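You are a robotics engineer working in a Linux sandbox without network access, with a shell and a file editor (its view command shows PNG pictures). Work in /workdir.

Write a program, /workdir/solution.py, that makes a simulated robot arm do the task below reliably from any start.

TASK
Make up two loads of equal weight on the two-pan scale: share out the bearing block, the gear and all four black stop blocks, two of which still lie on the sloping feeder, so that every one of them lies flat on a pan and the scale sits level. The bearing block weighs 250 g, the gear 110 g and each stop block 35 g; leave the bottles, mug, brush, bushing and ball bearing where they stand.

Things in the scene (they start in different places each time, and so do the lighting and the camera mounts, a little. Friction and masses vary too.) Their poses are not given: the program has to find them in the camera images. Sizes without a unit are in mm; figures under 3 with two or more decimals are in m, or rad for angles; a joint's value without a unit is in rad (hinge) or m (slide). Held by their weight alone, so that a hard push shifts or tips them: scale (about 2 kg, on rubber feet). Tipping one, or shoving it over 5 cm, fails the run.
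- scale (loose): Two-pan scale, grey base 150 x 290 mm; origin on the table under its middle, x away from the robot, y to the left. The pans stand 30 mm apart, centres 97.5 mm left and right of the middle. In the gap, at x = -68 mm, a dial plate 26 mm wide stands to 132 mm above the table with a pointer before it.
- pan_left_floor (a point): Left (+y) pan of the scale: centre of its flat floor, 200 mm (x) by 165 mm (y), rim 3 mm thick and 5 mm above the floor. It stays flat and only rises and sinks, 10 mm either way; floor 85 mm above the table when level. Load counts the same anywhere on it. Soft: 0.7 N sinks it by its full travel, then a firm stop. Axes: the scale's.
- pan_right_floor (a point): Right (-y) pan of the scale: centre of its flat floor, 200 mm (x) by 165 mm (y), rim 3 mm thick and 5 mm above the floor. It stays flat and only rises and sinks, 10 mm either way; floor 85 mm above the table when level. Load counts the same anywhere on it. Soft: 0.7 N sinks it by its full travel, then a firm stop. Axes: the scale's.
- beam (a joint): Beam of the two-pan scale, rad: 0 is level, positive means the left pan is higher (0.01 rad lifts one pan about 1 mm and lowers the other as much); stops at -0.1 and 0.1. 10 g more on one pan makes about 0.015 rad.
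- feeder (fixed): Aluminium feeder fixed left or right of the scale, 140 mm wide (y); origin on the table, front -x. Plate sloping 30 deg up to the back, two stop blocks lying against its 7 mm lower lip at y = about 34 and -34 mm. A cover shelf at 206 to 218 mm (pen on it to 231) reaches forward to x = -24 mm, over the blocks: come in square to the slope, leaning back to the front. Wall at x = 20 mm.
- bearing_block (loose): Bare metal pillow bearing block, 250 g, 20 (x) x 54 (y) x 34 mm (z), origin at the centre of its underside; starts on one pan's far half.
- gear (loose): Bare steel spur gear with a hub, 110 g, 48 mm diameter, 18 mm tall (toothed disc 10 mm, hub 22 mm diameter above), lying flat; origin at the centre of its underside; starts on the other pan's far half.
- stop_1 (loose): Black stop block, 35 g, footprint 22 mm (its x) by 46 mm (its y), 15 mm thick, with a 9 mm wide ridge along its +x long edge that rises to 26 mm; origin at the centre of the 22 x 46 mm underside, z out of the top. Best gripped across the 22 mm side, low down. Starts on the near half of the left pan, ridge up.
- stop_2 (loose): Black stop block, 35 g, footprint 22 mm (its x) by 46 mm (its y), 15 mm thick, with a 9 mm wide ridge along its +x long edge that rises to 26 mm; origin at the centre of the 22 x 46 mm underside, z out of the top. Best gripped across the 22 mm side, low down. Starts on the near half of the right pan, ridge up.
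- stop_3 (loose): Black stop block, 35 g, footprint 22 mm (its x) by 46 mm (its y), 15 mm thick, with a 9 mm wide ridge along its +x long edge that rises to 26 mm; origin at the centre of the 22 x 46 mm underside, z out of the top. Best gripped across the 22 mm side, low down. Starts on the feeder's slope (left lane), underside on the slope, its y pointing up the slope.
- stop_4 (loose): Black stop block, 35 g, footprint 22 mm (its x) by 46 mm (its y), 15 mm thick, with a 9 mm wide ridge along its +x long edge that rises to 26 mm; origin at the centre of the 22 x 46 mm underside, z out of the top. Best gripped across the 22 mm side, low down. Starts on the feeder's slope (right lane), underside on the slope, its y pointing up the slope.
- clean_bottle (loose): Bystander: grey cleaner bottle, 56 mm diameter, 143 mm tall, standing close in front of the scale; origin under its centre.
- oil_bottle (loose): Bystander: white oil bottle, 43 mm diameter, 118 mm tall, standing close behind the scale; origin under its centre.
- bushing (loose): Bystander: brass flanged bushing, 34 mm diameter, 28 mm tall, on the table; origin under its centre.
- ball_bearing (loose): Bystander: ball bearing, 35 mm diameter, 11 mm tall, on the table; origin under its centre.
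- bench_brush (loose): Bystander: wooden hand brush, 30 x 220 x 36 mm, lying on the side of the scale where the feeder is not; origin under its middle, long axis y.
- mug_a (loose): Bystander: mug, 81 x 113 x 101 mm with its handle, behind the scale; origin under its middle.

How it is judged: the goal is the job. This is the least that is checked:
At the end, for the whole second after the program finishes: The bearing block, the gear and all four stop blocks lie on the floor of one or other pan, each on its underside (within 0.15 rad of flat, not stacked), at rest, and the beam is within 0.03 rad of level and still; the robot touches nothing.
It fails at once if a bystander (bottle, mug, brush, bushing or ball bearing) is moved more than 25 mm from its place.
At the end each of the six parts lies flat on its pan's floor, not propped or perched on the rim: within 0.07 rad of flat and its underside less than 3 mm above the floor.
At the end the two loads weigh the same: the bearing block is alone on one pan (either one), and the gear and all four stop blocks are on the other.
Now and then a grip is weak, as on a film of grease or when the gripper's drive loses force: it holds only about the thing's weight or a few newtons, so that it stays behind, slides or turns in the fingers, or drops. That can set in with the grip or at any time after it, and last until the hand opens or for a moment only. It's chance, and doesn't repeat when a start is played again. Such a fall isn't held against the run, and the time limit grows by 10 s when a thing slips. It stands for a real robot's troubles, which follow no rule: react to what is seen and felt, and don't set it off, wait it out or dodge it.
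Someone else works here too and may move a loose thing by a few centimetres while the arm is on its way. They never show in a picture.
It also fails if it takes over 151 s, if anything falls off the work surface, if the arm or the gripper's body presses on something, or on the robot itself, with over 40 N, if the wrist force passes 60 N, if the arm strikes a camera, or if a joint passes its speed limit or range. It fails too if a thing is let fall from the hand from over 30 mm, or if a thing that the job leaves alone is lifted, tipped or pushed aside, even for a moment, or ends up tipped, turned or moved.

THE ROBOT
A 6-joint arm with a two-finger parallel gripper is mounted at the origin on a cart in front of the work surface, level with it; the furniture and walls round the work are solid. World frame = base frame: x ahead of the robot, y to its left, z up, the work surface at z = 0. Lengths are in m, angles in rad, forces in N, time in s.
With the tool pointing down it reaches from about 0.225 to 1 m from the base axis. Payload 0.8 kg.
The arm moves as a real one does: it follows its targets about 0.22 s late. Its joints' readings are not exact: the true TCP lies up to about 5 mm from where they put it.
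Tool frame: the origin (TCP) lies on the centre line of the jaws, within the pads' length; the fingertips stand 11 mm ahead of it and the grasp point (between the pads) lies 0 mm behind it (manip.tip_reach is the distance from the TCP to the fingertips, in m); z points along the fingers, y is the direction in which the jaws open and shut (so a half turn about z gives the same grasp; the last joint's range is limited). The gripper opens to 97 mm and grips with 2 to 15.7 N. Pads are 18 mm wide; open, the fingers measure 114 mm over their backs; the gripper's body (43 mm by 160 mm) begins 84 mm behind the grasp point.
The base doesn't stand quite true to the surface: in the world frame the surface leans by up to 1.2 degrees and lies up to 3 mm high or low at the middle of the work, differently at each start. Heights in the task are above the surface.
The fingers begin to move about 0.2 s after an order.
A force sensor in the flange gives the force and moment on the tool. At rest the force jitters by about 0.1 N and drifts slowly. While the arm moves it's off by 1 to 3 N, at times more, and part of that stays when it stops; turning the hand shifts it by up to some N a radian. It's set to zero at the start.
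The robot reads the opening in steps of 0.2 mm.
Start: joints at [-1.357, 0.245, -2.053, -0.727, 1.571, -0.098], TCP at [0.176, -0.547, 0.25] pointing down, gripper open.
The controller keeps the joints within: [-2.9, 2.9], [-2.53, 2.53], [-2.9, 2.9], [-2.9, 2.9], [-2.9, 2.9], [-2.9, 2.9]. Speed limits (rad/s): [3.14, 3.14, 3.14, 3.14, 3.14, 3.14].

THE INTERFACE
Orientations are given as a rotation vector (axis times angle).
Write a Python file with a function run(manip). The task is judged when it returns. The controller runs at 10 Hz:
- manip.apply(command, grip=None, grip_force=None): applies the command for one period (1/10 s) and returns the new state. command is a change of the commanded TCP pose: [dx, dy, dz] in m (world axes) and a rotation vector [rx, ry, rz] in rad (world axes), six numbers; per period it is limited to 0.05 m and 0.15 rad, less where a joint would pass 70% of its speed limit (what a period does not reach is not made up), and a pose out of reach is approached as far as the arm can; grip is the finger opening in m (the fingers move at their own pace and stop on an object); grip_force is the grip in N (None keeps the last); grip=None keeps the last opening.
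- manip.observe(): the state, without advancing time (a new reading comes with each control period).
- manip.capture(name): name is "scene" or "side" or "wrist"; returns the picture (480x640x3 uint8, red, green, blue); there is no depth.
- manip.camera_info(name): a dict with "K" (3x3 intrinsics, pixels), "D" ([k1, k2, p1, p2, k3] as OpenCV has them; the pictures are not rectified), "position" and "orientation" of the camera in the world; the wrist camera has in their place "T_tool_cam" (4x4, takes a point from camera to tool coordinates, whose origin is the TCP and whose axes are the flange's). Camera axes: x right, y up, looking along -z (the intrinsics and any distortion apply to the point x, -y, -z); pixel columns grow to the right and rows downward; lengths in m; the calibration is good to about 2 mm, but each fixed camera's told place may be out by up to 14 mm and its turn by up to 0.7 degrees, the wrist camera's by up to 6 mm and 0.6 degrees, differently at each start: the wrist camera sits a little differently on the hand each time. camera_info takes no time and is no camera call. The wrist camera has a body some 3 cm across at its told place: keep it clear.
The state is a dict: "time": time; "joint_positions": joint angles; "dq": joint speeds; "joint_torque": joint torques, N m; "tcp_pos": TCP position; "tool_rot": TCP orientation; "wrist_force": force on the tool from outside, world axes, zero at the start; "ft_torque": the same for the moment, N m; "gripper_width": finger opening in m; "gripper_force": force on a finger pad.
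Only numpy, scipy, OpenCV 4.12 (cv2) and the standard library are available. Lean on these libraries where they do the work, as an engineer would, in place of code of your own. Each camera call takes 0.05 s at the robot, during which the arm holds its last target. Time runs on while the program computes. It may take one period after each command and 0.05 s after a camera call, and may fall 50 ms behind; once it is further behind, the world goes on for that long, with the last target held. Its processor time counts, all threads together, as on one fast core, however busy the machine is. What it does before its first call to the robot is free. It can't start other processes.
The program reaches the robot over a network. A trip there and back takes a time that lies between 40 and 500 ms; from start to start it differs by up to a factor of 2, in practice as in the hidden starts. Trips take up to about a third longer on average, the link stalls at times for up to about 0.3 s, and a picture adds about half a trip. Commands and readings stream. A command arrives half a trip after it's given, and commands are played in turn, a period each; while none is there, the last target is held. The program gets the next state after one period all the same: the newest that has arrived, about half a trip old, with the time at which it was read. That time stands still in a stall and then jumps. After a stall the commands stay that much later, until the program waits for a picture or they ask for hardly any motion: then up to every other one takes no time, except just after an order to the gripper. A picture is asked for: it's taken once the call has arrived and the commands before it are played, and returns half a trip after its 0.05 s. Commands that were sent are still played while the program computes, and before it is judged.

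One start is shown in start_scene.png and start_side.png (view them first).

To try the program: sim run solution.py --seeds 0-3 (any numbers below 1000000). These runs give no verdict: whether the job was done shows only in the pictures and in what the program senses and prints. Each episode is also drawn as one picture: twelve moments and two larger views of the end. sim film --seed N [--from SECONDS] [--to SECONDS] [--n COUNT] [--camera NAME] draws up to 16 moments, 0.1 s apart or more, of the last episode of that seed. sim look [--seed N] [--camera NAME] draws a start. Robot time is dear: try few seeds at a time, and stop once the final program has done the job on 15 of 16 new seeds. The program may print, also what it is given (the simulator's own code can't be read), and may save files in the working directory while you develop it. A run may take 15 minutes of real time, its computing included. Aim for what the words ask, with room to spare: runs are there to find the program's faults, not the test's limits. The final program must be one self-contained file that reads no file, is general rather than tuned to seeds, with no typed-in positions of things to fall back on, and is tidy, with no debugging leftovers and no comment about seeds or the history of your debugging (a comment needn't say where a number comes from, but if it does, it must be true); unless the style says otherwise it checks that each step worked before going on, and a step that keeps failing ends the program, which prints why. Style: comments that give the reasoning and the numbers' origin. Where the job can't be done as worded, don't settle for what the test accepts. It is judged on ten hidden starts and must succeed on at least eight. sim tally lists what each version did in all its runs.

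View /workdir/start_scene.png

View /workdir/start_side.png

```bash
cd /workdir; ls -la; sim --help; sim run --help; sim look --help; sim film --help; nproc; python3 -c "import cv2,scipy,numpy;print(cv2.__version__,scipy.__version__,numpy.__version__)"
```

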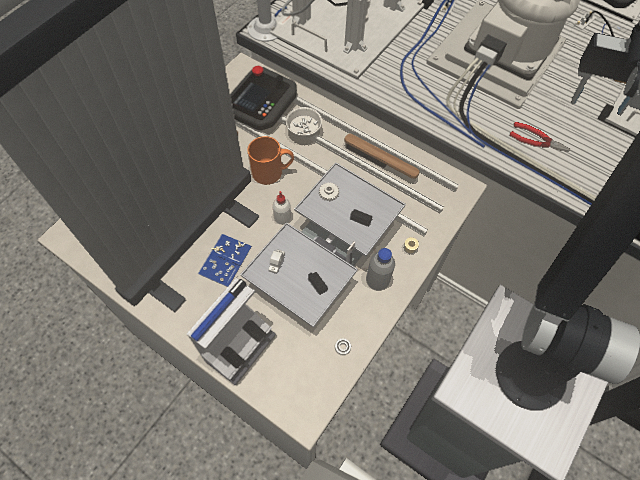

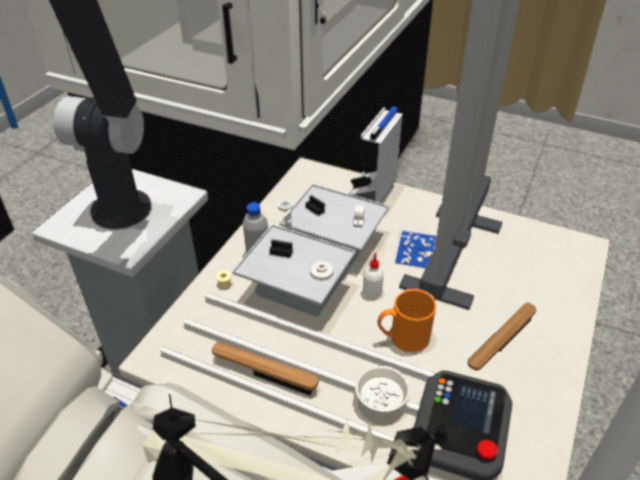

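```text
total 1028
drwxr-xr-x  3 agent agent   4096 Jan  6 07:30 .
drwxr-xr-x 23 root  root    4096 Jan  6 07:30 ..
drwxr-xr-x  2 agent agent   4096 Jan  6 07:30 pics
-rw-r--r--  1 agent agent 592746 Jan  1  1970 start_scene.png
-rw-r--r--  1 agent agent 443556 Jan  1  1970 start_side.png
usage: sim [-h] {run,look,film,tally} ...

positional arguments:
  {run,look,film,tally}

options:
  -h, --help            show this help message and exit
usage: sim run [-h] [--seeds SEEDS] [--film] program

positional arguments:
  program

options:
  -h, --help     show this help message and exit
  --seeds SEEDS
  --film
usage: sim look [-h] [--seed SEED] [--camera CAMERA]

options:
  -h, --help       show this help message and exit
  --seed SEED
  --camera CAMERA
usage: sim film [-h] [--seed SEED] [--from START] [--to STOP] [--n N]
                [--camera CAMERA]

options:
  -h, --help       show this help message and exit
  --seed SEED
  --from START
  --to STOP
  --n N
  --camera CAMERA
4
4.12.0 1.16.1 2.3.5
```

```bash
cd /workdir; for s in 0 1 2 3 4 5; do sim look --seed $s; done; sim look --seed 0 --camera wrist; ls pics; sim tally
```

```text
picture: /workdir/pics/look_1.png
picture: /workdir/pics/look_2.png
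picture: /workdir/pics/look_3.png
picture: /workdir/pics/look_4.png
picture: /workdir/pics/look_5.png
picture: /workdir/pics/look_6.png
picture: /workdir/pics/look_7.png
look_1.png
look_2.png
look_3.png
look_4.png
look_5.png
look_6.png
look_7.png
no runs yet
```

```bash
cd /workdir; python3 -c "
import cv2,numpy as np
im=[cv2.imread(f'pics/look_{i}.png') for i in range(1,8)]
print([i.shape for i in im])
cv2.imwrite('m.png',np.vstack([np.hstack(im[0:3]),np.hstack(im[3:6])]))
"
```

View /workdir/m.png

View /workdir/pics/look_7.png

```text
[(480, 640, 3), (480, 640, 3), (480, 640, 3), (480, 640, 3), (480, 640, 3), (480, 640, 3), (480, 640, 3)]
```

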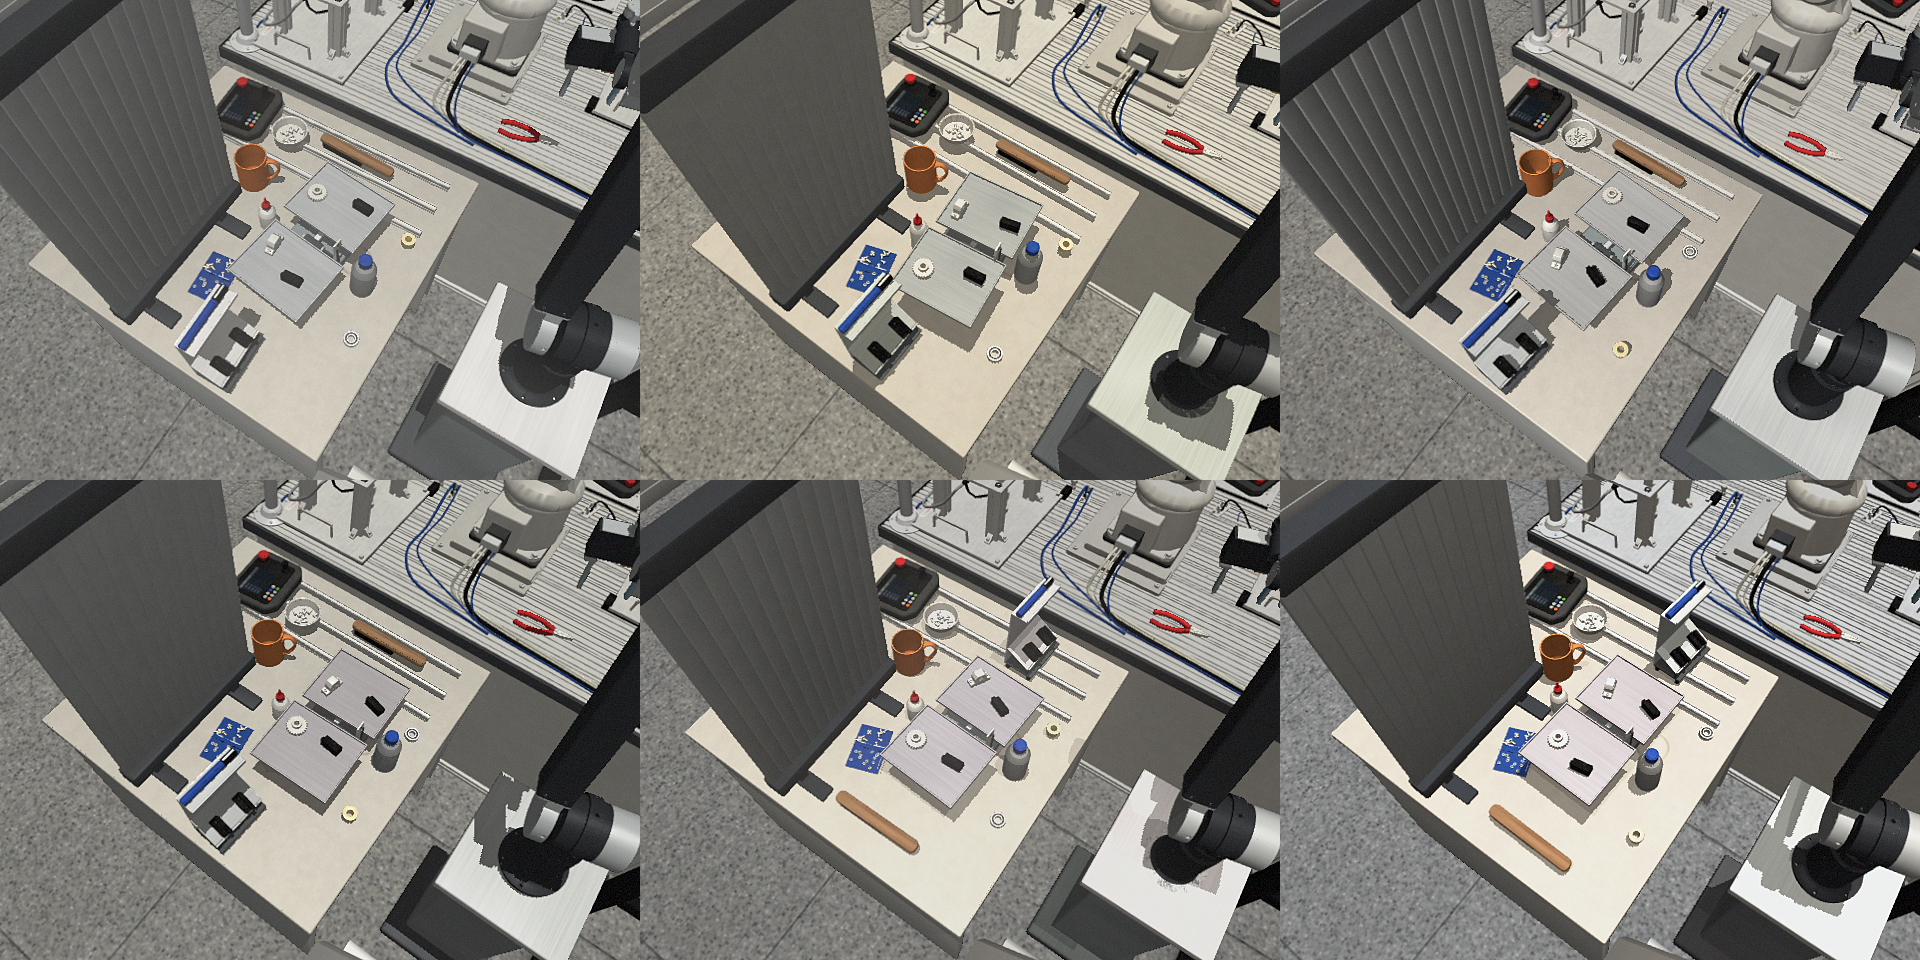

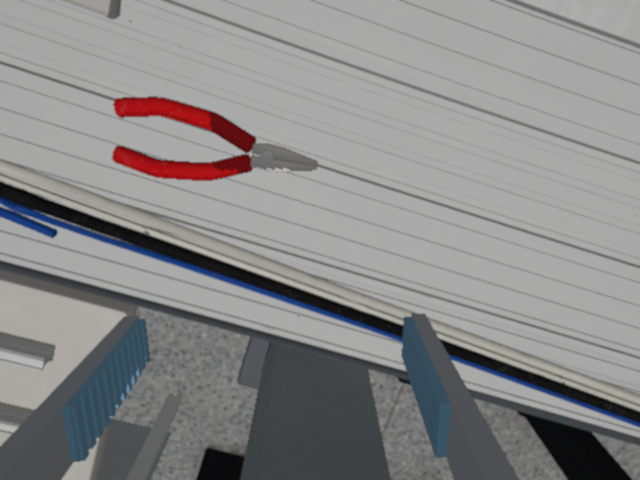

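```bash
cd /workdir; mkdir -p d; cat > p0.py <<'E'
import numpy as np, cv2
def run(m):
    np.set_printoptions(precision=4,suppress=True)
    print([a for a in dir(m) if not a.startswith('_')], m.tip_reach)
    for c in ['scene','side','wrist']:
        print(c,m.camera_info(c))
    print(m.observe())
    for c in ['scene','side','wrist']:
        m.capture(c); print(m.observe()['time'])
    for i in range(12):
        s=m.apply([0,0,0.01 if i<4 else 0,0,0,0],grip=0.05); print(s['time'],s['tcp_pos'],s['gripper_width'],s['joint_positions'])
E
sim run p0.py --seeds 0
```

```text
seed 0: ran (5.23 s)
  peaks (forces smoothed over 0.04 s; joint_speed as a share of its limit): {'wrist_N': 0.45, 'joint_speed': 0.08}
  printed:
    ['PlanningError', 'apply', 'camera_info', 'capture', 'observe', 'tip_reach'] 0.011
    scene {'K': array([[533.4772,   0.    , 313.682 ],
           [  0.    , 533.4772, 234.4413],
           [  0.    ,   0.    ,   1.    ]]), 'D': array([-0.0437,  0.    ,  0.    ,  0.    ,  0.    ]), 'position': array([0.223 , 0.48  , 1.1526]), 'orientation': array([ 0.204 , -0.6294, -2.5202])}
    side {'K': array([[623.6845,   0.    , 329.3795],
           [  0.    , 623.6845, 249.0438],
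           [  0.    ,   0.    ,   1.    ]]), 'D': array([-0.0508,  0.    ,  0.    ,  0.    ,  0.    ]), 'position': array([ 0.9703, -0.9023,  0.9288]), 'orientation': array([0.8514, 0.1943, 0.3792])}
    wrist {'K': array([[442.1255,   0.    , 319.5917],
           [  0.    , 442.1255, 239.8292],
           [  0.    ,   0.    ,   1.    ]]), 'D': array([0.0322, 0.    , 0.    , 0.    , 0.    ]), 'T_tool_cam': array([[ 0.0001,  0.9534,  0.3018,  0.0822],
           [ 1.    , -0.    , -0.0002,  0.0187],
           [-0.0002,  0.3018, -0.9534, -0.1417],
           [ 0.    ,  0.    ,  0.    ,  1.    ]])}
    {'time': 0.0, 'joint_positions': array([-1.3574,  0.2458, -2.0532, -0.7262,  1.5708, -0.0984]), 'dq': array([ 0.0018, -0.001 , -0.0038, -0.002 , -0.0034, -0.    ]), 'joint_torque': array([ -0.0465, -13.5701,  10.1625,  -1.5157,  -0.0053,   0.0065]), 'tcp_pos': array([ 0.1763, -0.5468,  0.2487]), 'tool_rot': array([-2.5383,  1.8488,  0.0024]), 'wrist_force': array([0., 0., 0.]), 'ft_torque': array([-0.0001, -0.0007,  0.0004]), 'gripper_force': 0.0, 'gripper_width': 0.096544}
    0.55
    1.4167
    2.1583
    2.225 [ 0.1763 -0.5468  0.2487] 0.096544 [-1.3574  0.2458 -2.0532 -0.7262  1.5708 -0.0984]
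    2.325 [ 0.1763 -0.5468  0.2487] 0.096544 [-1.3574  0.2458 -2.0532 -0.7262  1.5708 -0.0984]
    2.5333 [ 0.1763 -0.5468  0.2487] 0.096544 [-1.3574  0.2458 -2.0532 -0.7261  1.5708 -0.0984]
    2.6167 [ 0.1763 -0.5468  0.2487] 0.096544 [-1.3574  0.2458 -2.0532 -0.7262  1.5708 -0.0984]
    2.7167 [ 0.1763 -0.5468  0.2487] 0.096544 [-1.3574  0.2458 -2.0532 -0.7261  1.5708 -0.0984]
    2.825 [ 0.1763 -0.5468  0.2487] 0.096544 [-1.3574  0.2458 -2.0532 -0.7261  1.5708 -0.0984]
    2.925 [ 0.1762 -0.5465  0.2496] 0.096544 [-1.3574  0.2445 -2.05   -0.7174  1.5708 -0.0984]
    2.9833 [ 0.1763 -0.5466  0.253 ] 0.093408 [-1.3574  0.2397 -2.0455 -0.7076  1.5708 -0.0984]
    3.0833 [ 0.1764 -0.5472  0.2624] 0.080416 [-1.3574  0.2265 -2.0348 -0.6866  1.5708 -0.0984]
    3.1583 [ 0.1764 -0.5475  0.2703] 0.069664 [-1.3574  0.2153 -2.0258 -0.6686  1.5708 -0.0984]
    3.2583 [ 0.1765 -0.5478  0.2803] 0.055104 [-1.3574  0.2016 -2.0143 -0.6461  1.5708 -0.0984]
    3.4 [ 0.1765 -0.5476  0.2873] 0.050176 [-1.3574  0.1919 -2.0061 -0.6291  1.5708 -0.0984]
seed 0 drawn, picture: /workdir/pics/film_1_0.png
1 run
```

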